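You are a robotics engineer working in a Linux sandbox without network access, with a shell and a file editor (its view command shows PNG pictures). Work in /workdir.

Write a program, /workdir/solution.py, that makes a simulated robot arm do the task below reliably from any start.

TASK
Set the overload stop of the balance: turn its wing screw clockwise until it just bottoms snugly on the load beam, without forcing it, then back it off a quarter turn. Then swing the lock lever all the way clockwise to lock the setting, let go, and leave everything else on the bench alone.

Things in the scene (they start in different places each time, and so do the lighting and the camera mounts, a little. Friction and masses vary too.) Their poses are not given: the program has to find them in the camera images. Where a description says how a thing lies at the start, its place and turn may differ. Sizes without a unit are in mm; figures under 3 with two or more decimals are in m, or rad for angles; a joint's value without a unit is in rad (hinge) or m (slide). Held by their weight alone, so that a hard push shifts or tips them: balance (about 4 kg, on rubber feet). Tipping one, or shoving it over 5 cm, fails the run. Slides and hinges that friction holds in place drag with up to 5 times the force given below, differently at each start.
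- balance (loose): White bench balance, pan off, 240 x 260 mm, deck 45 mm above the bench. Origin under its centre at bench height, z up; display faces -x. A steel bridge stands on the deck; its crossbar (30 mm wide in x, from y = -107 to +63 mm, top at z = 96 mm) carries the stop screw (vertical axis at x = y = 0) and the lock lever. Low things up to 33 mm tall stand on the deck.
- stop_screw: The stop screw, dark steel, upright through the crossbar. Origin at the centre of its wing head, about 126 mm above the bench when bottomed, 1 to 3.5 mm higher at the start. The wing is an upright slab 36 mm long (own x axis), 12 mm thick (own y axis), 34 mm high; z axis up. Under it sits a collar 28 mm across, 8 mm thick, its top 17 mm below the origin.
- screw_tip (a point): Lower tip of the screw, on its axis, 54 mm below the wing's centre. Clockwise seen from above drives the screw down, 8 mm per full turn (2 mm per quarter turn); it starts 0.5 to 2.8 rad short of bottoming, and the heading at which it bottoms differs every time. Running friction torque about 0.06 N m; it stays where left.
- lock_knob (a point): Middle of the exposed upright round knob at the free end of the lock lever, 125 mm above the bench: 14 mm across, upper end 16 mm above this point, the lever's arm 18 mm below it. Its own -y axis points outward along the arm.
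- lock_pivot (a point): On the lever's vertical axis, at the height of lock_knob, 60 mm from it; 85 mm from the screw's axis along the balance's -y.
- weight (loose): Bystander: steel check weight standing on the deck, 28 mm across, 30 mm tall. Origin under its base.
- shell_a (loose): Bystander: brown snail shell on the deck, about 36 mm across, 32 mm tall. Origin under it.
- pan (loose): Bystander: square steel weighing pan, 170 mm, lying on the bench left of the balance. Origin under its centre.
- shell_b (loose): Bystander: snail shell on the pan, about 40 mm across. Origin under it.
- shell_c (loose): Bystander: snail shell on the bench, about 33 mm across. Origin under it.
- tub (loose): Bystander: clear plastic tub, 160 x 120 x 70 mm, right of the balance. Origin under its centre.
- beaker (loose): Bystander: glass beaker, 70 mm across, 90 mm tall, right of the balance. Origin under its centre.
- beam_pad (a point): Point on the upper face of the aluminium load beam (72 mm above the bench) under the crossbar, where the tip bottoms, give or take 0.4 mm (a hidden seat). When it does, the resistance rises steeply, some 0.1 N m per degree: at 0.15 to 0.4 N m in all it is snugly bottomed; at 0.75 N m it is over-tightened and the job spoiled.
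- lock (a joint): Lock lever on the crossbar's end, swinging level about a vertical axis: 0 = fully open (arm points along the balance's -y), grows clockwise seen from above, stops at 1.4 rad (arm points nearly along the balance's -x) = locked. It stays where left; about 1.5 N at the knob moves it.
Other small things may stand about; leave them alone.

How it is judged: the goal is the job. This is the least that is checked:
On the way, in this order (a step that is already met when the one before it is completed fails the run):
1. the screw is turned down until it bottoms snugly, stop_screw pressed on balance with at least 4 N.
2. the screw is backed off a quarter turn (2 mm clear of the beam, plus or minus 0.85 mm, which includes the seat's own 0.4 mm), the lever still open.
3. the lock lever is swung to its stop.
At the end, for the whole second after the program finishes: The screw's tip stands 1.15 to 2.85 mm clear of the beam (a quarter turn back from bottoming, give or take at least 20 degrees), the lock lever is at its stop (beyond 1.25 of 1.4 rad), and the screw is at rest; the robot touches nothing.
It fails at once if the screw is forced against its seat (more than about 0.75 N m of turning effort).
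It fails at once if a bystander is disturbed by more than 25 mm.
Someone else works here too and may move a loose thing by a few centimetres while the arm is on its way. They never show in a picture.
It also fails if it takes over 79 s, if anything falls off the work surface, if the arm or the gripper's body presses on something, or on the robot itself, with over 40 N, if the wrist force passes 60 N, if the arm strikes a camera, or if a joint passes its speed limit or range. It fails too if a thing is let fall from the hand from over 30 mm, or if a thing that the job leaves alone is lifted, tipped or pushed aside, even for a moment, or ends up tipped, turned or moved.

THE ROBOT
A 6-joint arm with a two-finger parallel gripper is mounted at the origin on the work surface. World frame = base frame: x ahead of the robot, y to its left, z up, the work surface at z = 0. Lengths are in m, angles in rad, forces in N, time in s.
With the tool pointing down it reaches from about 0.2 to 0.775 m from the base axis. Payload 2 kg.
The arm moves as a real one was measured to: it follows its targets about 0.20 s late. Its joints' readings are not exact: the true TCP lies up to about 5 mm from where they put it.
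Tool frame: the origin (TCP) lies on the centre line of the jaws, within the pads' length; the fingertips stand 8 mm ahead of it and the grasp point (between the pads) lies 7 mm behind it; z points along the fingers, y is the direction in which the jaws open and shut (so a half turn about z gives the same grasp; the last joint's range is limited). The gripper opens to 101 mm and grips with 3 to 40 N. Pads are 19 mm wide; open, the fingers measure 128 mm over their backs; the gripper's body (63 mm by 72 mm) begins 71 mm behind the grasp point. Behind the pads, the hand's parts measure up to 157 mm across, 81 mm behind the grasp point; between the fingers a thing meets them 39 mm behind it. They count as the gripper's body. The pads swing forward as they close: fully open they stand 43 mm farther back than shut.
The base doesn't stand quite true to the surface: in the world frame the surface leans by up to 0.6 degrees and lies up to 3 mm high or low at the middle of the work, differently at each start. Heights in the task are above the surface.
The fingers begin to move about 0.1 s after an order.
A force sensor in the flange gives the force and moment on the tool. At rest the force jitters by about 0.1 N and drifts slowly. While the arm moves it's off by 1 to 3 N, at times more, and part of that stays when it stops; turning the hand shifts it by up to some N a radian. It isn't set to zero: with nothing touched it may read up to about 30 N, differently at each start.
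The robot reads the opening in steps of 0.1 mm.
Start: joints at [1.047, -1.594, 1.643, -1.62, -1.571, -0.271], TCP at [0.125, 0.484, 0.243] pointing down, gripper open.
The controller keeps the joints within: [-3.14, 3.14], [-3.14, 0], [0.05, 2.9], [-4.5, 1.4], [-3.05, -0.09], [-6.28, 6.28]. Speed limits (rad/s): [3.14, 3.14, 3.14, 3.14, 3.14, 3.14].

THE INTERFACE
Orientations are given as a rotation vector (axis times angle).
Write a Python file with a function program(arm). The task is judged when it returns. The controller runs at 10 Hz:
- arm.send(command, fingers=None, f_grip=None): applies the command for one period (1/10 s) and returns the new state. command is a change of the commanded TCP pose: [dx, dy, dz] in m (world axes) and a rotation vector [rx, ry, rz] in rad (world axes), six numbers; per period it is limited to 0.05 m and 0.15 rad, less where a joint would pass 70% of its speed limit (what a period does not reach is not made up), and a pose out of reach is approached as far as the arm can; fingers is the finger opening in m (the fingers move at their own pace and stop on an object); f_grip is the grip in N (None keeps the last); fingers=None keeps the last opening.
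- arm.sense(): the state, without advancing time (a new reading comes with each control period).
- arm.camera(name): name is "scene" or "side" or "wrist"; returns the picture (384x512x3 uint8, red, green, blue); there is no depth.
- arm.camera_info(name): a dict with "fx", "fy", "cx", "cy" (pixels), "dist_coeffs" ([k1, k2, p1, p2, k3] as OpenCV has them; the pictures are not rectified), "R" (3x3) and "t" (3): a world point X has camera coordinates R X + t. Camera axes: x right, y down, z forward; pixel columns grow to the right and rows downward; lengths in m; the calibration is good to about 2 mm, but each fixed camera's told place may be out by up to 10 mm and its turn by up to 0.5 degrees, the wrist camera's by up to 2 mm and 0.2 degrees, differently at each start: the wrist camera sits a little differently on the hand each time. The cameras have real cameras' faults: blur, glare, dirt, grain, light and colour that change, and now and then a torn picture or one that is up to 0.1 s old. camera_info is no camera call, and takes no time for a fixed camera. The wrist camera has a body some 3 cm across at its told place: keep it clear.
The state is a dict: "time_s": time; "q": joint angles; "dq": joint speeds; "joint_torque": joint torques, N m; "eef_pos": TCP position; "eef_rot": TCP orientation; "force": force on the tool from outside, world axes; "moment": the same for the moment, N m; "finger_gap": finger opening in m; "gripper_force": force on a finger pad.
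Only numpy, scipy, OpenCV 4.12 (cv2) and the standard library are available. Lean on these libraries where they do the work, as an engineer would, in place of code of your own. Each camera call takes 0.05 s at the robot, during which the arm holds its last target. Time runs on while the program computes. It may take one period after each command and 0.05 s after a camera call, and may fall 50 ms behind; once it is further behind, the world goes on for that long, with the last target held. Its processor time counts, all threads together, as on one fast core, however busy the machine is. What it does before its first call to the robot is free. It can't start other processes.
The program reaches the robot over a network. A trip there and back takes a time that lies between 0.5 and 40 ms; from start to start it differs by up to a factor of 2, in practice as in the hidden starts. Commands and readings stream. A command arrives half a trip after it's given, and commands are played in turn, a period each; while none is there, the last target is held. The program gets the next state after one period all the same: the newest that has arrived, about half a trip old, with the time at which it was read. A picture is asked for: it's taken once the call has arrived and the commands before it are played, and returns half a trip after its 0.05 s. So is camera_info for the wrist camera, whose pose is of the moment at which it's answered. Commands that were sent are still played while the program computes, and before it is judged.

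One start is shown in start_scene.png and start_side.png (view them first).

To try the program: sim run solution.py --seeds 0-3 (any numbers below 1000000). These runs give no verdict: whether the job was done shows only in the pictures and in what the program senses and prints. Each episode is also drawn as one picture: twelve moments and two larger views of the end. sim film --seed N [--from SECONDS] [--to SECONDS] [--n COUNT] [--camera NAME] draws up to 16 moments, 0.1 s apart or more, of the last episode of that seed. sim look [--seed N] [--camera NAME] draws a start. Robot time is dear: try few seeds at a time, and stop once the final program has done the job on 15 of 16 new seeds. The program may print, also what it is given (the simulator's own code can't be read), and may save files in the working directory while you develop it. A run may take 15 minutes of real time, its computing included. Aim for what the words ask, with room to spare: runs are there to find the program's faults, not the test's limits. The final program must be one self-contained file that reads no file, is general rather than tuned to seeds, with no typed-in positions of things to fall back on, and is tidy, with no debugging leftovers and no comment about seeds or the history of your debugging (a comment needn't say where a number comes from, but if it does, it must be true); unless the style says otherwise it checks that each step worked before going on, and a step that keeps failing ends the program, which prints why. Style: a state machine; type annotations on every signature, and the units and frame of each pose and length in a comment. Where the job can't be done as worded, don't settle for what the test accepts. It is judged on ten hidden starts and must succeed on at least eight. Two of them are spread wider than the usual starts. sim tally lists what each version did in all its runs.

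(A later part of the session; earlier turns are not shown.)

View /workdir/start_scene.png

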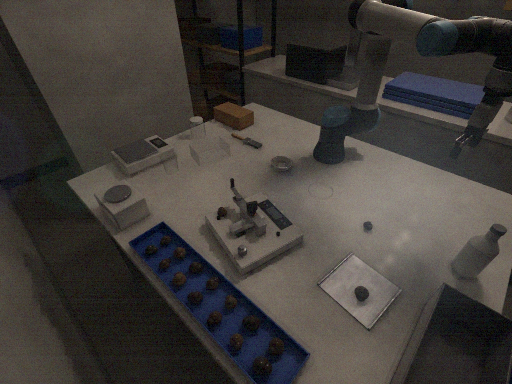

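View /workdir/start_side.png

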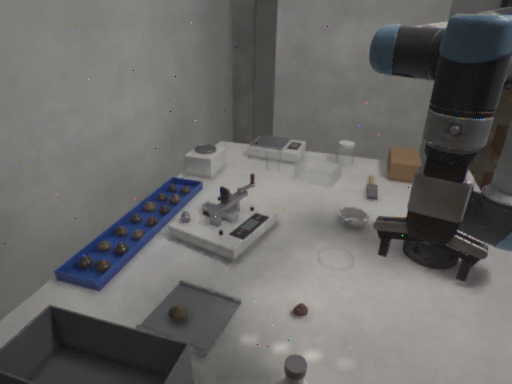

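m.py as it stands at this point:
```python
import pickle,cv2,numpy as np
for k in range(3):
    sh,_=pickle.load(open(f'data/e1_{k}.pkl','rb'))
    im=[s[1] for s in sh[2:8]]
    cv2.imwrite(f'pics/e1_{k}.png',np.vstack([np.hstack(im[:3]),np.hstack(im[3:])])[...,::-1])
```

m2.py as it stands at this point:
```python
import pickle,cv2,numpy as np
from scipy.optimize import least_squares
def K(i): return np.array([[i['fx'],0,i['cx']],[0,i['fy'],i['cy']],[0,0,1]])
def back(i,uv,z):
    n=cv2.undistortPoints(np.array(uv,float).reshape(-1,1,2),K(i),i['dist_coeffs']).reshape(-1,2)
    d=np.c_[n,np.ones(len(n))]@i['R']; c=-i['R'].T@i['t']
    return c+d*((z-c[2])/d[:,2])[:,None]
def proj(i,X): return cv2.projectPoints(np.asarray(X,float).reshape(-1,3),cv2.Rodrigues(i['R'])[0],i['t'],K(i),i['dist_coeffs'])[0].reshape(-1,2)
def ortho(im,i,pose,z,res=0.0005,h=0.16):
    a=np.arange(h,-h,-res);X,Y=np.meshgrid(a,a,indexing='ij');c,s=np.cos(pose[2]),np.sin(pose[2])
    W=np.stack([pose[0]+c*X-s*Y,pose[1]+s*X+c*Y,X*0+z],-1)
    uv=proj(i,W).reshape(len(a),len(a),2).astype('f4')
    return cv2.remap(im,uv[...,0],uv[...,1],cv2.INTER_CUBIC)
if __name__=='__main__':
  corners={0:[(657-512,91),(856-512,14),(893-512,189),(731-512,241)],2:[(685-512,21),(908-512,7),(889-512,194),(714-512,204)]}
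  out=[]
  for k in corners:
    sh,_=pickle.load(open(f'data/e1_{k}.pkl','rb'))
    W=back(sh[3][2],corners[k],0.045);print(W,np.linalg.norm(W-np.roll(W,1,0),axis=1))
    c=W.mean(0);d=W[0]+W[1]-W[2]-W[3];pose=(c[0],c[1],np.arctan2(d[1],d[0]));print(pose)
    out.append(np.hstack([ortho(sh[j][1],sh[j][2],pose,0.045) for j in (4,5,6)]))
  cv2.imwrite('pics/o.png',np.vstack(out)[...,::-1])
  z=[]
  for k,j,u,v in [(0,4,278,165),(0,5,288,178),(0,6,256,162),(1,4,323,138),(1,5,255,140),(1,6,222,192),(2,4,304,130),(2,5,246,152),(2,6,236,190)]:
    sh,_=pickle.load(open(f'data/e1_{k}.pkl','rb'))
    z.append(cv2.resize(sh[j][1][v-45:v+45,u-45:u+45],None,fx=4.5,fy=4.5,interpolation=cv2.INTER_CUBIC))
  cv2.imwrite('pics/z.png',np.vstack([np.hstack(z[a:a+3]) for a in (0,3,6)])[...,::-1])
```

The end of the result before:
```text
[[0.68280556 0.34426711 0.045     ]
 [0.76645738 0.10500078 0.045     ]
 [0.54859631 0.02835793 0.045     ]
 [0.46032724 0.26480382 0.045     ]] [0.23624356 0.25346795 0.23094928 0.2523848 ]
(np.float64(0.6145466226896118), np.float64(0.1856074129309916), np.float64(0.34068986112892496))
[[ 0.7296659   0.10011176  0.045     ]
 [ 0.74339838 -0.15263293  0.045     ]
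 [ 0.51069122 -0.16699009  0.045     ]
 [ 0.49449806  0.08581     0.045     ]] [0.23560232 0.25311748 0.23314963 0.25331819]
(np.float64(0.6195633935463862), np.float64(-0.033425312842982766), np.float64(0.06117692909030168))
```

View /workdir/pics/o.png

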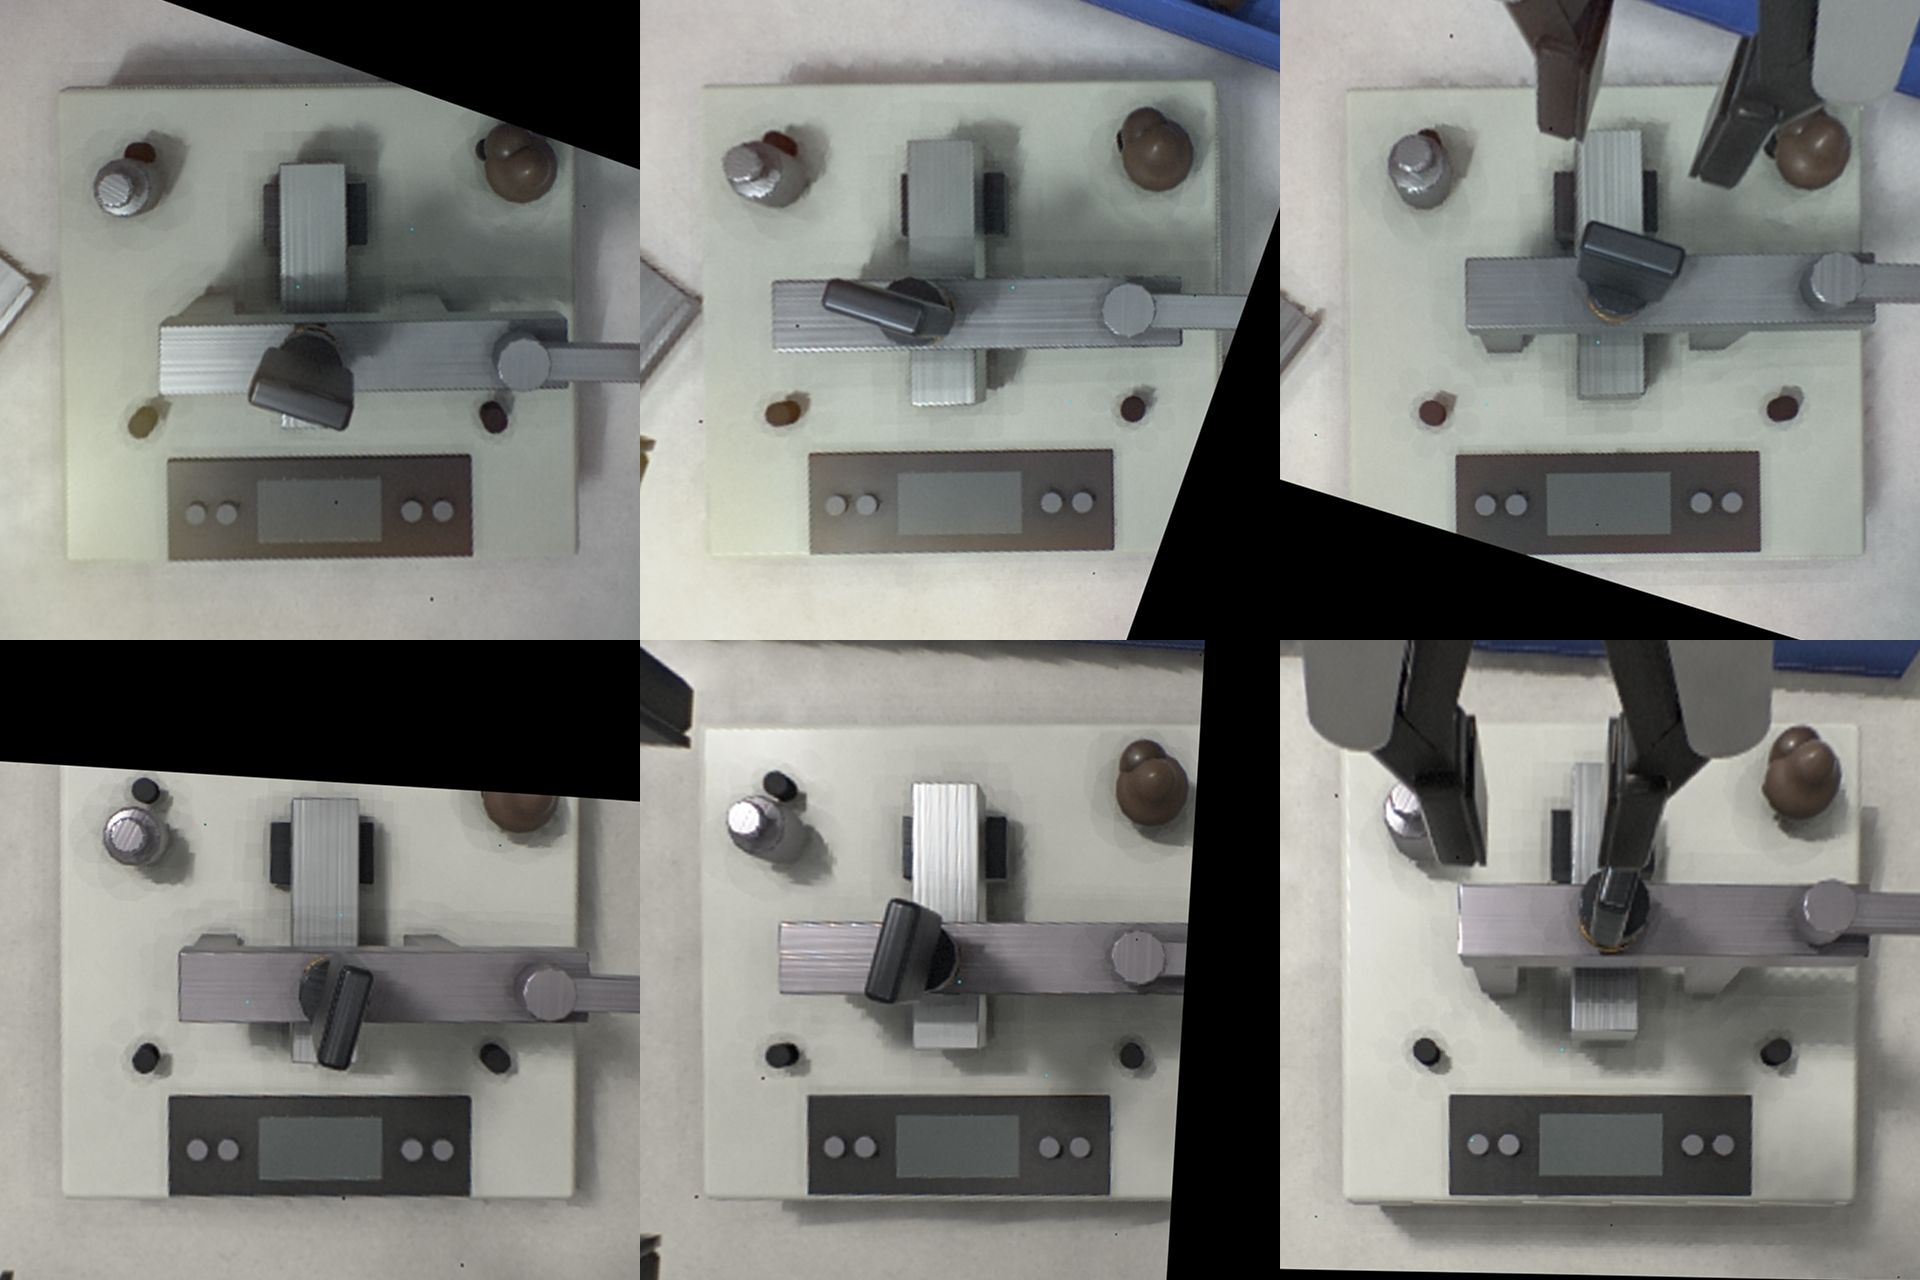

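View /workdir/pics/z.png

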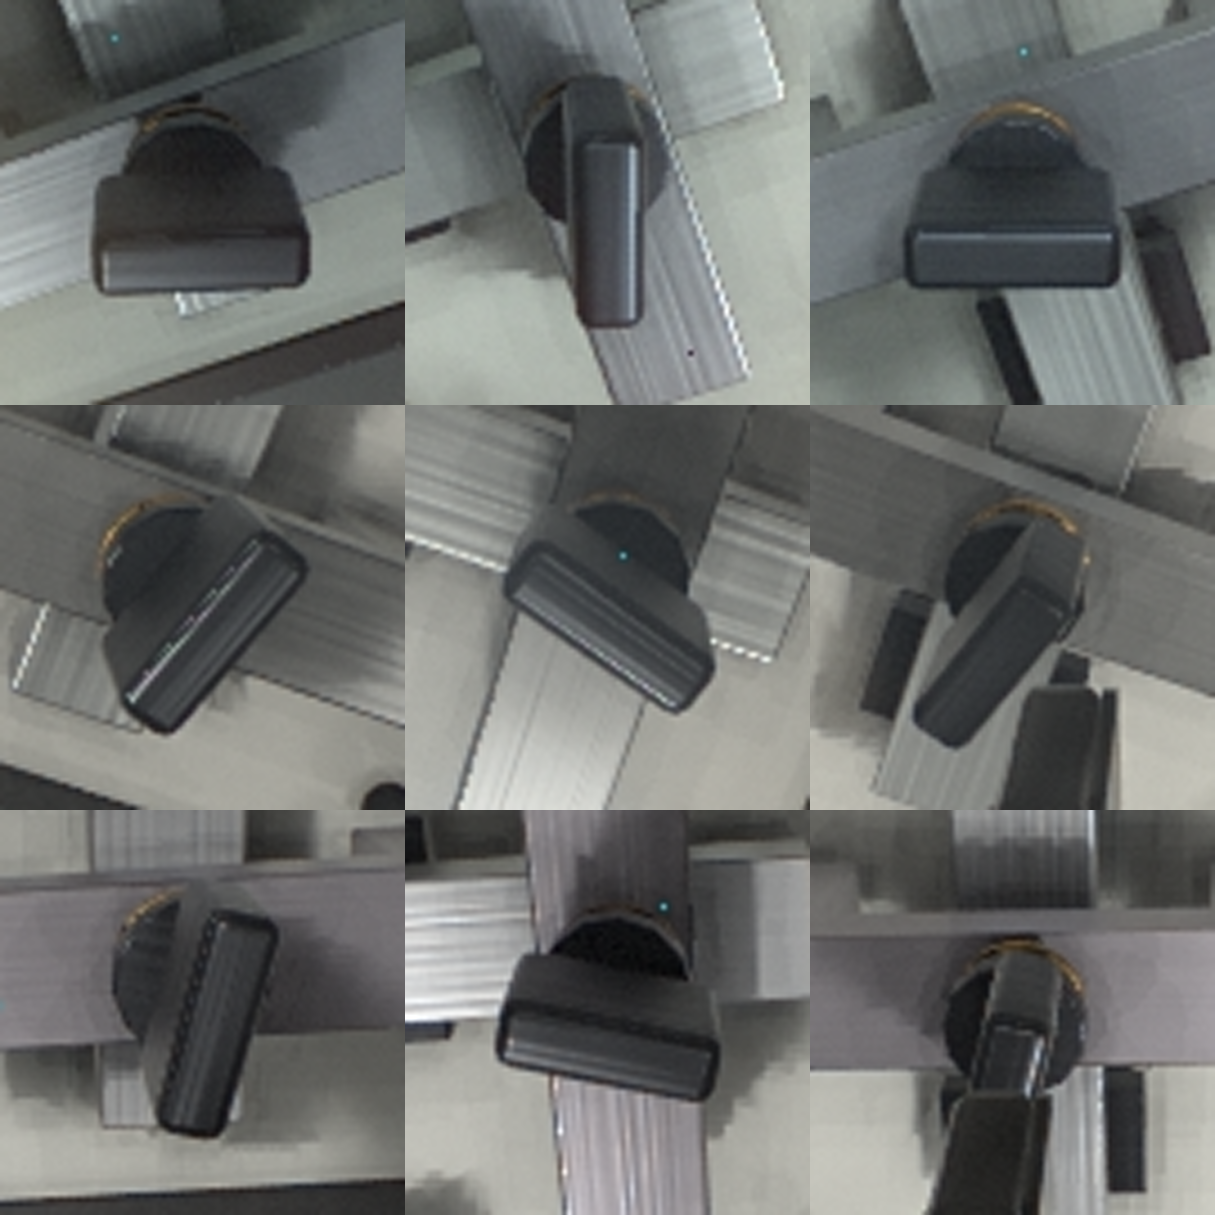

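```bash
cd /workdir; cat > pl.py <<'E'
import numpy as np,cv2
def plot(rows,fn,W=1500,H=170):
    ims=[]
    for name,t,ys in rows:
        ys=np.asarray(ys,float).reshape(len(t),-1);t=np.asarray(t);im=np.full((H,W,3),255,'u1')
        lo,hi=ys.min(),ys.max()+1e-9
        for tt in range(int(t[0])+1,int(t[-1])+1):
            x=int(60+(tt-t[0])/(t[-1]-t[0])*(W-70));cv2.line(im,(x,0),(x,H),(235,235,235))
            if tt%2==0: cv2.putText(im,str(tt),(x,H-3),0,.35,(0,0,0))
        for j in range(ys.shape[1]):
            p=np.c_[60+(t-t[0])/(t[-1]-t[0])*(W-70),H-12-(ys[:,j]-lo)/(hi-lo)*(H-24)].astype('i4')
            cv2.polylines(im,[p],False,[(0,0,255),(0,160,0),(255,0,0),(0,0,0)][j%4],1,cv2.LINE_AA)
        cv2.putText(im,f'{hi:.3f}',(0,14),0,.4,(0,0,0));cv2.putText(im,f'{lo:.3f}',(0,H-10),0,.4,(0,0,0));cv2.putText(im,name,(0,H//2),0,.45,(0,0,0));im[-1]=0
        ims.append(im)
    cv2.imwrite(fn,np.vstack(ims))
E
cat > m3.py <<'E'
import pickle,numpy as np
from pl import plot
from scipy.spatial.transform import Rotation as Rot
np.set_printoptions(precision=4,suppress=True)
rows=[]
for k in range(3):
    sh,L=pickle.load(open(f'data/e1_{k}.pkl','rb'))
    g=lambda n:np.array([s[n] for s in L]);t=g('time_s')
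    rows+=[('F',t,g('force')-g('force')[0]),('Mz',t,g('moment')[:,2]),('tq6',t,g('joint_torque')[:,5])]
    for n,_,i,s in sh[2:7]:
        R=Rot.from_rotvec(s['eef_rot']).as_matrix();print(R.T@(-i['R'].T@i['t']-s['eef_pos']),Rot.from_matrix(R.T@i['R'].T).as_rotvec())
rows.append(('q6',t,g('q')[:,5]))
plot(rows,'pics/p.png',H=130)
E
python3 m3.py
```

View /workdir/pics/p.png

```text
[ 0.0986 -0.0033 -0.1663] [-0.3441 -0.3448  1.5429]
[ 0.0986 -0.0033 -0.1663] [-0.3442 -0.3448  1.5428]
[ 0.0986 -0.0033 -0.1663] [-0.3441 -0.3448  1.5429]
[ 0.0986 -0.0033 -0.1663] [-0.3442 -0.3449  1.5428]
[ 0.0986 -0.0033 -0.1663] [-0.3442 -0.3449  1.5429]
[ 0.0986 -0.0033 -0.1663] [-0.3441 -0.3449  1.5429]
[ 0.0986 -0.0033 -0.1663] [-0.3441 -0.3448  1.5429]
[ 0.0986 -0.0033 -0.1663] [-0.3442 -0.3448  1.5429]
[ 0.0986 -0.0033 -0.1663] [-0.3442 -0.3449  1.5429]
[ 0.0986 -0.0033 -0.1663] [-0.3441 -0.3448  1.5429]
[ 0.0986 -0.0033 -0.1663] [-0.3442 -0.3448  1.5429]
[ 0.0986 -0.0033 -0.1663] [-0.3441 -0.3448  1.5429]
[ 0.0986 -0.0033 -0.1663] [-0.3442 -0.3449  1.5429]
[ 0.0986 -0.0033 -0.1663] [-0.3442 -0.3448  1.5428]
[ 0.0986 -0.0033 -0.1663] [-0.3442 -0.3449  1.5429]
```

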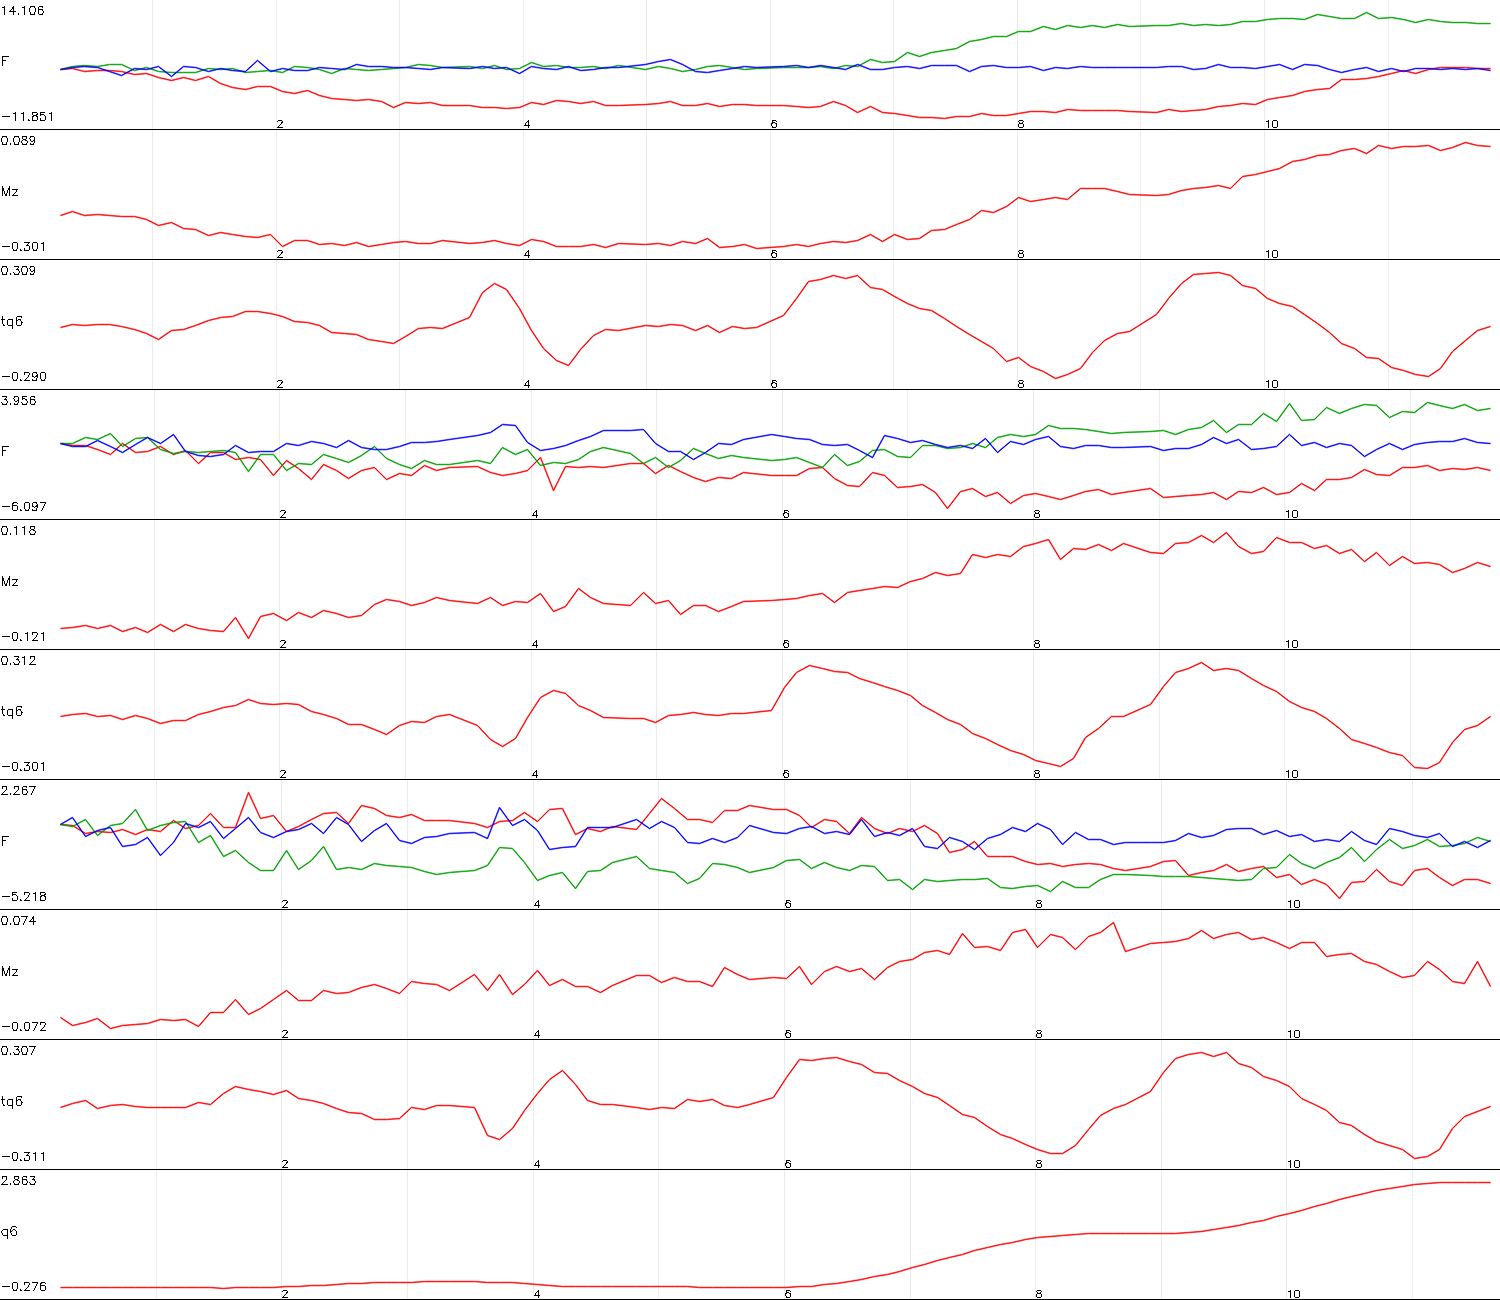

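```bash
cd /workdir; cat > part_vision.py <<'E'
# --------------------------------------------------------------------------- shape of the balance
# Balance frame: origin under its centre at bench height, z up, display towards -x. Lengths in m.

DECK_Z = 0.045  # m, balance frame
WING_Z = 0.126  # m, balance frame: centre of the wing when bottomed
PIVOT = np.array([0.0, -0.085, 0.125])  # m, balance frame: lever axis at the knob's height
LEVER_LENGTH = 0.060  # m, from pivot to knob
LEVER_STOP = 1.4  # rad, clockwise from open
LEAD = 0.008 / (2 * np.pi)  # m of descent per rad of clockwise turn

BODY, SCREW, LEVER = range(3)  # the rigid parts; each has its own frame (see Estimate.frame)


@dataclass(frozen=True)
class Shape:
    """An upright box or cylinder. A box without height is a patch on a surface."""

    part: int
    centre: tuple[float, float, float]  # m, frame of the part
    half: tuple[float, float, float]  # m, half sizes along the axes of the part
    shade: int = 0  # -1 darker than its surroundings, +1 brighter, 0 either
    round: bool = False
    fillet: float = 0.0  # m, radius of a box's edges
    step: float = 0.005  # m, between outline samples


PANEL = Shape(BODY, (-0.093, 0.0, 0.0465), (0.025, 0.075, 0.0), -1)
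SCREEN = Shape(BODY, (-0.093, 0.0, 0.047), (0.015, 0.031, 0.0), +1)
POSTS = [Shape(BODY, (x, y, 0.050), (0.0055, 0.0055, 0.005), -1, round=True, step=0.003)
         for x in (-0.048, 0.085) for y in (-0.085, 0.085)]
SHAPES = [
    PANEL, SCREEN, *POSTS,
    Shape(BODY, (0.0, -0.022, 0.091), (0.015, 0.085, 0.005)),  # crossbar
    Shape(BODY, (0.020, 0.0, 0.064), (0.060, 0.015, 0.008)),  # load beam
    Shape(BODY, (0.055, 0.0, 0.051), (0.015, 0.025, 0.006), -1),  # foot of the beam
    Shape(SCREW, (0.0, 0.0, 0.0), (0.018, 0.006, 0.017), -1, fillet=0.002, step=0.002),  # wing
    Shape(SCREW, (0.0, 0.0, -0.021), (0.014, 0.014, 0.004), -1, round=True, step=0.003),  # collar
    Shape(LEVER, (0.0, 0.0, -0.021), (0.012, 0.012, 0.007), round=True, step=0.003),  # hub
    Shape(LEVER, (0.0, -0.030, -0.022), (0.008, 0.030, 0.004)),  # arm
    Shape(LEVER, (0.0, -0.060, -0.001), (0.007, 0.007, 0.017), -1, round=True, step=0.002),  # knob
]


def turn_z(angle: float) -> Array:
    """Rotation matrix for `angle` rad anticlockwise about z."""
    c, s = np.cos(angle), np.sin(angle)
    return np.array([[c, -s, 0.0], [s, c, 0.0], [0.0, 0.0, 1.0]])


def unit(vectors: Array) -> Array:
    return vectors / np.maximum(np.linalg.norm(vectors, axis=-1, keepdims=True), 1e-12)


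def spaced(half: float, step: float) -> Array:
    """Evenly spaced places within +-half, about `step` apart (m)."""
    count = max(1, round(2 * half / step))
    return ((np.arange(count) + 0.5) / count * 2 - 1) * half


def outline(shape: Shape, eye: Array) -> tuple[Array, Array]:
    """Points (m) and outward normals of a shape's silhouette seen from `eye` (m), all in its part's frame."""
    half, eye = np.array(shape.half), eye - shape.centre
    if shape.round:
        around = spaced(np.pi * half[0], shape.step) / half[0]
        radial = np.c_[np.cos(around), np.sin(around), np.zeros_like(around)]
        rim = radial * half[0]
        rim[:, 2] = np.where(radial @ eye > half[0], -half[2], half[2])
        points, tangents = [rim], [np.cross([0.0, 0.0, 1.0], radial)]
        if np.hypot(*eye[:2]) > 5 * half[0]:
            heights = np.outer(spaced(half[2], shape.step), [0.0, 0.0, 1.0])
            for side in (-1, 1):
                points.append(heights + side * half[0] * unit(np.array([-eye[1], eye[0], 0.0])))
                tangents.append(np.tile([0.0, 0.0, 1.0], (len(heights), 1)))
    else:
        half = half - shape.fillet
        points, tangents = [], []
        for along, a, b in ((0, 1, 2), (1, 0, 2), (2, 0, 1)):
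            for side_a, side_b in ((-1, -1), (-1, 1), (1, -1), (1, 1)):
                if half[along] > 0 and (side_a * eye[a] > half[a]) != (side_b * eye[b] > half[b]):
                    edge = np.outer(spaced(half[along], shape.step), np.eye(3)[along])
                    edge[:, a], edge[:, b] = side_a * half[a], side_b * half[b]
                    points.append(edge)
                    tangents.append(np.tile(np.eye(3)[along], (len(edge), 1)))
    rim = np.vstack(points)
    normals = unit(np.cross(np.vstack(tangents), eye - rim))
    normals *= np.sign(np.sum(normals * rim, axis=1, keepdims=True))
    return rim + shape.fillet * normals + shape.centre, normals


def hides(shape: Shape, eye: Array, points: Array) -> Array:
    """Which `points` (m) the shape's box covers from `eye` (m), both in the frame of its part."""
    half = np.array(shape.half) * ([0.9, 0.9, 1.0] if shape.round else 1.0)
    rays = eye - points + 1e-9
    low, high = (shape.centre - half - points) / rays, (shape.centre + half - points) / rays
    enter, leave = np.minimum(low, high).max(axis=1), np.maximum(low, high).min(axis=1)
    return (enter < leave) & (leave > 0.01)


@dataclass(frozen=True)
class Estimate:
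    """What is known of the balance and of the wrist camera's seat, as one vector for fitting."""

    values: Array

    POSITION = slice(0, 3)  # m, world frame: the screw's axis at height WING_Z
    YAW = 3  # rad, world frame: the balance's x axis
    LEAN = slice(4, 6)  # rad, about world x and y
    WING = 6  # rad, world frame: heading of the wing's length, modulo pi
    LIFT = 7  # m, of the wing above WING_Z
    LOCK = 8  # rad, clockwise from open
    CAMERA_SHIFT = slice(9, 12)  # m, camera frame
    CAMERA_TURN = slice(12, 15)  # rad, camera frame

    def but(self, index: int | slice, value: float | Array) -> Estimate:
        values = self.values.copy()
        values[index] = value
        return Estimate(values)

    def __getitem__(self, index: int | slice) -> Any:
        return self.values[index]

    def frame(self, part: int) -> tuple[Array, Array]:
        """Rotation and origin (m, world frame) of a part: balance origin, wing centre or lever pivot."""
        lean = cv2.Rodrigues(np.append(self[self.LEAN], 0.0))[0]
        body = lean @ turn_z(self[self.YAW])
        origin = self[self.POSITION] - WING_Z * lean[:, 2]
        if part == SCREW:
            return lean @ turn_z(self[self.WING]), self[self.POSITION] + self[self.LIFT] * lean[:, 2]
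        if part == LEVER:
            return body @ turn_z(-self[self.LOCK]), origin + body @ PIVOT
        return body, origin

    def knob(self, lock: float) -> Array:
        """Middle of the knob (m, world frame) with the lever at `lock` rad."""
        rotation, pivot = self.but(self.LOCK, lock).frame(LEVER)
        return pivot - LEVER_LENGTH * rotation[:, 1]


# Expected value and spread of each entry of an Estimate before any picture is seen (m and rad).
PRIOR_MEAN = np.array([0, 0, WING_Z, 0, 0, 0, 0, 0.002, 0, 0, 0, 0, 0, 0, 0])
PRIOR_SPREAD = np.array([np.inf, np.inf, 0.01, np.inf, 0.004, 0.004, np.inf, 0.001, np.inf,
                         *[0.001] * 3, *[0.002] * 3])


# --------------------------------------------------------------------------- vision

class View:
    """A wrist picture, taken at rest with the fingers wide open, and its calibration."""

    def __init__(self, picture: Array, info: dict[str, Any]) -> None:
        self.rotation, self.shift = np.array(info["R"]), np.array(info["t"])  # world to camera, m
        self.eye = -self.rotation.T @ self.shift  # m, world frame
        self.focal = np.array([info["fx"], info["fy"]])  # pixels
        self.centre = np.array([info["cx"], info["cy"]])  # pixels
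        matrix = np.array([[info["fx"], 0, info["cx"]], [0, info["fy"], info["cy"]], [0, 0, 1]])
        grey = cv2.cvtColor(np.ascontiguousarray(picture), cv2.COLOR_RGB2GRAY).astype(np.float32)
        grey = cv2.undistort(cv2.GaussianBlur(grey, (0, 0), 0.7), matrix, np.array(info["dist_coeffs"]))
        self.shade = np.log(grey + 0.15 * grey.mean() + 1.0)

    def project(self, points: Array, estimate: Estimate) -> Array:
        """Undistorted pixels of `points` (m, world frame)."""
        turn = cv2.Rodrigues(estimate[Estimate.CAMERA_TURN])[0]
        local = (points @ self.rotation.T + self.shift - estimate[Estimate.CAMERA_SHIFT]) @ turn
        return local[..., :2] / local[..., 2:] * self.focal + self.centre

    def sample(self, pixels: Array) -> Array:
        return cv2.remap(self.shade, pixels.astype(np.float32), None, cv2.INTER_LINEAR,
                         borderMode=cv2.BORDER_REPLICATE)

    @staticmethod
    def clear(pixels: Array) -> Array:
        """Which pixels lie inside the picture and off the open fingers."""
        u, v = pixels[..., 0], pixels[..., 1]
        lowest = np.where((u > 188) & (u < 352), 302, 236)
        return (u > 6) & (u < 505) & (v > 6) & (v < lowest)


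@dataclass
class Edges:
    """Visible silhouette samples of the model in one view."""

    view: View
    part: Array
    points: Array  # m, each in the frame of its part
    shade: Array
    pixels: Array
    normals: Array  # in the picture, pointing out of the shape

    def contrast(self, reach: int) -> Array:
        """Change in log brightness per pixel across each sample, at offsets -reach..reach pixels."""
        offsets = np.arange(-reach - 0.5, reach + 1)[None, :, None]
        across = self.pixels[:, None] + offsets * self.normals[:, None]
        along = (self.normals[:, ::-1] * [1.0, -1.0])[:, None]
        slope = np.diff(np.mean([self.view.sample(across + k * along) for k in (-1, 0, 1)], axis=0))
        return np.where(self.shade[:, None] == 0, np.abs(slope), -self.shade[:, None] * slope)

    def match(self, reach: int) -> tuple[Array, Array]:
        """Offset (pixels) of the best edge near each sample, and a weight from 0 (none) to 1."""
        slope = self.contrast(reach + 1)
        before, here, after = slope[:, :-2], slope[:, 1:-1], slope[:, 2:]
        offsets = np.arange(-reach, reach + 1)
        peaks = (here >= before) & (here > after) & (here > MIN_CONTRAST)
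        best = np.argmax(peaks * np.tanh(here / FULL_CONTRAST) / (1 + (offsets / reach) ** 2), axis=1)
        at = np.arange(len(best)), best
        bend = np.minimum(before[at] - 2 * here[at] + after[at], -1e-6)
        fraction = np.clip(0.5 * (before[at] - after[at]) / bend, -0.5, 0.5)
        return offsets[best] + fraction, peaks[at] * np.tanh(here[at] / FULL_CONTRAST)


MIN_CONTRAST = 0.02  # log brightness per pixel: anything less is grain
FULL_CONTRAST = 0.12  # log brightness per pixel: a clear edge


def predict_edges(view: View, estimate: Estimate, parts: Sequence[int]) -> Edges:
    """The silhouettes that `parts` should show in `view`."""
    frames = {part: estimate.frame(part) for part in parts}
    eyes = {part: (view.eye - origin) @ rotation for part, (rotation, origin) in frames.items()}
    shapes = [shape for shape in SHAPES if shape.part in parts]
    outlines = [outline(shape, eyes[shape.part]) for shape in shapes]
    owner = np.repeat(np.arange(len(shapes)), [len(points) for points, _ in outlines])
    part, shade = np.array([(shape.part, shape.shade) for shape in shapes])[owner].T
    points, normals = (np.vstack(column) for column in zip(*outlines))
    world = place(estimate, part, points)
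    pixels = view.project(world, estimate)
    outward = unit(view.project(place(estimate, part, points + 1e-4 * normals), estimate) - pixels)
    seen = view.clear(pixels)
    for index, shape in enumerate(shapes):
        rotation, origin = frames[shape.part]
        seen &= (owner == index) | ~hides(shape, eyes[shape.part], (world - origin) @ rotation)
    return Edges(view, part[seen], points[seen], shade[seen], pixels[seen], outward[seen])


def place(estimate: Estimate, part: Array, points: Array) -> Array:
    """Carries `points` (m), each in the frame of its `part`, into the world frame."""
    rotations, origins = (np.array(column) for column in zip(*map(estimate.frame, (BODY, SCREW, LEVER))))
    return np.einsum("nij,nj->ni", rotations[part], points) + origins[part]


def refine(views: Sequence[View], estimate: Estimate, parts: Sequence[int], free: Array,
           reaches: Sequence[int]) -> Estimate:
    """Fits the `free` entries to the pictures' edges, searching within each of `reaches` pixels in turn."""
    for reach in reaches:
        edges = [found for view in views if len((found := predict_edges(view, estimate, parts)).part)]
        if not edges:
            break
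        offsets, weights = map(np.concatenate, zip(*(found.match(reach) for found in edges)))
        part = np.concatenate([found.part for found in edges])
        points = np.vstack([found.points for found in edges])
        pixels = np.vstack([found.pixels for found in edges])
        normals = np.vstack([found.normals for found in edges])
        cuts = np.cumsum([len(found.part) for found in edges])[:-1]
        scale = 0.25 * reach  # pixels: misses beyond this count less and less

        def residuals(change: Array) -> Array:
            trial = estimate.but(free, estimate[free] + change)
            world = np.split(place(trial, part, points), cuts)
            moved = np.vstack([found.view.project(w, trial) for found, w in zip(edges, world)]) - pixels
            miss = np.sum(moved * normals, axis=1) - offsets
            prior = ((trial.values - PRIOR_MEAN) / PRIOR_SPREAD)[free]
            return np.r_[0.5 * weights * miss / np.sqrt(1 + np.abs(miss) / scale), prior, change]

        change = least_squares(residuals, np.zeros(len(free)), x_scale="jac", max_nfev=4).x
        estimate = estimate.but(free, estimate[free] + change)
    return estimate


def agreement(view: View, estimate: Estimate, part: int) -> float:
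    """Share of a part's predicted silhouette that lies on an edge in the picture."""
    edges = predict_edges(view, estimate, (BODY, SCREW, LEVER))
    mine = edges.part == part
    if mine.sum() < 15:
        return 0.0
    offsets, weights = edges.match(3)
    return float(np.mean(((np.abs(offsets) < 1.3) & (weights > 0))[mine]))


def scan(views: Sequence[View], estimate: Estimate, part: int, index: int, angles: Array) -> Estimate:
    """Sets entry `index` to the one of `angles` (rad) at which the part's silhouette fits best."""
    def score(angle: float) -> float:
        edges = [predict_edges(view, estimate.but(index, angle), (part,)) for view in views]
        return sum(float(np.tanh(found.contrast(1).max(axis=1) / FULL_CONTRAST).sum()) / (len(found.part) + 20)
                   for found in edges if len(found.part))
    return estimate.but(index, max(angles, key=score))


def find_panel(view: View) -> list[Estimate]:
    """Rough poses of the balance, best first, from matching its display panel in a top-down picture."""
    cell, margin = 0.003, 0.115  # m: size of a pixel, and half size of the template
    blank = Estimate(PRIOR_MEAN)
    ahead = -view.rotation[1, :2] / np.linalg.norm(view.rotation[1, :2])
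    middle = view.eye[:2] - 0.25 * view.eye[2] * ahead  # m, world frame
    span = spaced(0.65 * view.eye[2] + margin, cell)
    grid = np.stack(np.meshgrid(middle[0] + span, middle[1] + span, [DECK_Z], indexing="ij"), -1)[:, :, 0]
    pixels = view.project(grid, blank)
    top_down = view.sample(pixels)
    clear = view.clear(pixels)
    top_down[~clear] = np.median(top_down[clear])

    near = spaced(margin, cell)
    local = np.stack(np.meshgrid(near, near, [0.0], indexing="ij"), -1)[:, :, 0]
    box = (len(near), len(near))
    spread = np.sqrt(np.maximum(cv2.sqrBoxFilter(top_down, -1, box) - cv2.blur(top_down, box) ** 2, 0)) + 0.1
    first = len(near) // 2
    found = []
    for yaw in np.arange(-np.pi, np.pi, np.pi / 24):
        x, y, _ = np.moveaxis(local @ turn_z(yaw) + PANEL.centre, -1, 0)

        def covers(shape: Shape, border: float = 0.0) -> Array:
            return ((np.abs(x - shape.centre[0]) < shape.half[0] + border)
                    & (np.abs(y - shape.centre[1]) < shape.half[1] + border))

        dark = covers(PANEL) & ~covers(SCREEN)
        light = covers(PANEL, 0.012) & ~covers(PANEL)
        template = light / light.sum() - dark / dark.sum()
        for post in POSTS[:2]:
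            ring = covers(post, 0.006) & ~covers(post)
            template += 0.25 * (ring / ring.sum() - covers(post) / covers(post).sum())
        response = cv2.matchTemplate(top_down, template.astype(np.float32), cv2.TM_CCORR)
        response /= np.sqrt(spread[first:first + len(response), first:first + len(response)])
        _, score, _, (column, row) = cv2.minMaxLoc(response)
        panel = grid[row, column, :2] + (near[-1] - near[0]) / 2
        position = np.append(panel - (turn_z(yaw) @ PANEL.centre)[:2], WING_Z)
        found.append((score, blank.but(Estimate.POSITION, position).but(Estimate.YAW, yaw)))
    return [estimate for _, estimate in sorted(found, key=lambda pair: -pair[0])[:4]]
E
cat > head.py <<'E'
from __future__ import annotations

from dataclasses import dataclass
from typing import Any, Sequence

import cv2
import numpy as np
from scipy.optimize import least_squares

Array = np.ndarray

E
cat head.py part_vision.py > vis.py
cat > dv.py <<'E'
import pickle,time
from vis import *
import vis
np.set_printoptions(precision=4,suppress=True,linewidth=200)
cv2.setNumThreads(1)
def draw(v,e,sc=2):
    g=np.exp(v.shade);g=np.clip((g-g[10:-10,10:-10].min())/(np.percentile(g,99)-g[10:-10,10:-10].min()),0,1)**.7*255
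    im=cv2.cvtColor(cv2.resize(g.astype('u1'),None,fx=sc,fy=sc,interpolation=cv2.INTER_CUBIC),cv2.COLOR_GRAY2BGR)
    E=predict_edges(v,e,(0,1,2));o,w=E.match(3)
    for p,oo,ww in zip(E.pixels,o,w): cv2.circle(im,tuple(np.round(((p+.5)*sc-.5)*16).astype(int)),16,(0,255,0) if abs(oo)<1.3 and ww>0 else (0,0,255),-1,cv2.LINE_AA,4)
    return im[:310*sc]
if __name__=='__main__':
  out=[];res=[]
  for k in range(3):
    sh,_=pickle.load(open(f'data/e1_{k}.pkl','rb'))
    V=[View(s[1],s[2]) for s in sh[2:7]]
    t=time.time();c=find_panel(V[0]);print('t',time.time()-t,[x[0:4] for x in c])
    e=refine(V[:1],c[0],(0,),np.array([0,1,3]),(8,5,3));print(time.time()-t,e.values,agreement(V[0],e,0))
    e=refine(V[1:2],e,(0,),np.array([0,1,2,3]),(8,5,3));print(time.time()-t,e.values,agreement(V[1],e,0))
    e=scan(V[1:2],e,1,6,np.arange(0,np.pi,0.08));e=scan(V[1:2],e,2,8,np.arange(-.05,1.5,0.03));print(time.time()-t,e.values)
    e=refine(V[1:],e,(0,1,2),np.arange(15),(6,4,3,2));print(time.time()-t,e.values,np.array([[agreement(v,e,p) for p in range(3)] for v in V]).T)
    out.append(np.hstack([draw(v,e) for v in V[2:4]]));res.append(e.values)
  cv2.imwrite('pics/o.png',np.vstack(out));pickle.dump(res,open('data/res.pkl','wb'))
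E
OMP_NUM_THREADS=1 python3 dv.py
```

View /workdir/pics/o.png

```text
t 0.15195846557617188 [array([0.6129, 0.1888, 0.126 , 0.3927]), array([ 0.4411,  0.1207,  0.126 , -2.7489]), array([0.6229, 0.1833, 0.126 , 0.2618]), array([ 0.4402,  0.1292,  0.126 , -2.8798])]
0.18210554122924805 [0.6154 0.1871 0.126  0.3507 0.     0.     0.     0.002  0.     0.     0.     0.     0.     0.     0.    ] 0.8248407643312102
0.20976662635803223 [0.6136 0.1871 0.1244 0.3515 0.     0.     0.     0.002  0.     0.     0.     0.     0.     0.     0.    ] 0.8700906344410876
0.2835385799407959 [0.6136 0.1871 0.1244 0.3515 0.     0.     1.6    0.002  0.04   0.     0.     0.     0.     0.     0.    ]
0.4500007629394531 [ 0.6144  0.1848  0.1264  0.3525  0.0036 -0.0091  1.672   0.0019  0.0334  0.0008 -0.0006 -0.0003  0.0011  0.0019  0.0006] [[0.8585 0.9113 0.8182 0.7582 0.7346]
 [0.7979 0.7805 0.6951 0.6809 0.7195]
 [0.5146 0.5909 0.4775 0.4595 0.5636]]
t 0.07680225372314453 [array([ 0.5469, -0.0144,  0.126 , -0.3927]), array([ 0.5538, -0.0058,  0.126 , -0.2618]), array([0.3781, 0.0538, 0.126 , 2.7489]), array([0.3742, 0.0423, 0.126 , 2.8798])]
0.09670233726501465 [ 0.5514 -0.0108  0.126  -0.3391  0.      0.      0.      0.002   0.      0.      0.      0.      0.      0.      0.    ] 0.7940298507462686
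0.11983084678649902 [ 0.5499 -0.0109  0.123  -0.3354  0.      0.      0.      0.002   0.      0.      0.      0.      0.      0.      0.    ] 0.8593272171253823
0.1941204071044922 [ 0.5499 -0.0109  0.123  -0.3354  0.      0.      2.48    0.002   0.28    0.      0.      0.      0.      0.      0.    ]
0.34719061851501465 [ 0.5511 -0.01    0.1256 -0.3361 -0.0007 -0.0117  2.5242  0.0021  0.2766 -0.0005 -0.0013 -0.0006  0.0011 -0.0004 -0.    ] [[0.8825 0.92   0.7885 0.7811 0.6939]
 [0.6829 0.5529 0.6506 0.4815 0.5806]
 [0.7544 0.6486 0.6239 0.6111 0.4128]]
t 0.07467007637023926 [array([ 0.62  , -0.0388,  0.126 , -0.    ]), array([ 0.6193, -0.0296,  0.126 ,  0.1309]), array([ 0.434 , -0.0388,  0.126 , -3.1416]), array([ 0.4348, -0.0509,  0.126 , -3.0107])]
0.09322881698608398 [ 0.6198 -0.0331  0.126   0.0562  0.      0.      0.      0.002   0.      0.      0.      0.      0.      0.      0.    ] 0.7787878787878788
0.11815428733825684 [ 0.6185 -0.0333  0.1222  0.0595  0.      0.      0.      0.002   0.      0.      0.      0.      0.      0.      0.    ] 0.7797619047619048
0.19231581687927246 [ 0.6185 -0.0333  0.1222  0.0595  0.      0.      0.      0.002   0.07    0.      0.      0.      0.      0.      0.    ]
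0.34823036193847656 [ 0.6186 -0.0335  0.1251  0.06    0.0008 -0.0098  0.0322  0.002   0.0637 -0.0001 -0.0004 -0.0002  0.      0.0007  0.0003] [[0.8792 0.8739 0.7647 0.7112 0.7101]
 [0.4048 0.4894 0.4138 0.3415 0.6105]
 [0.6579 0.5315 0.5556 0.6296 0.4324]]
```

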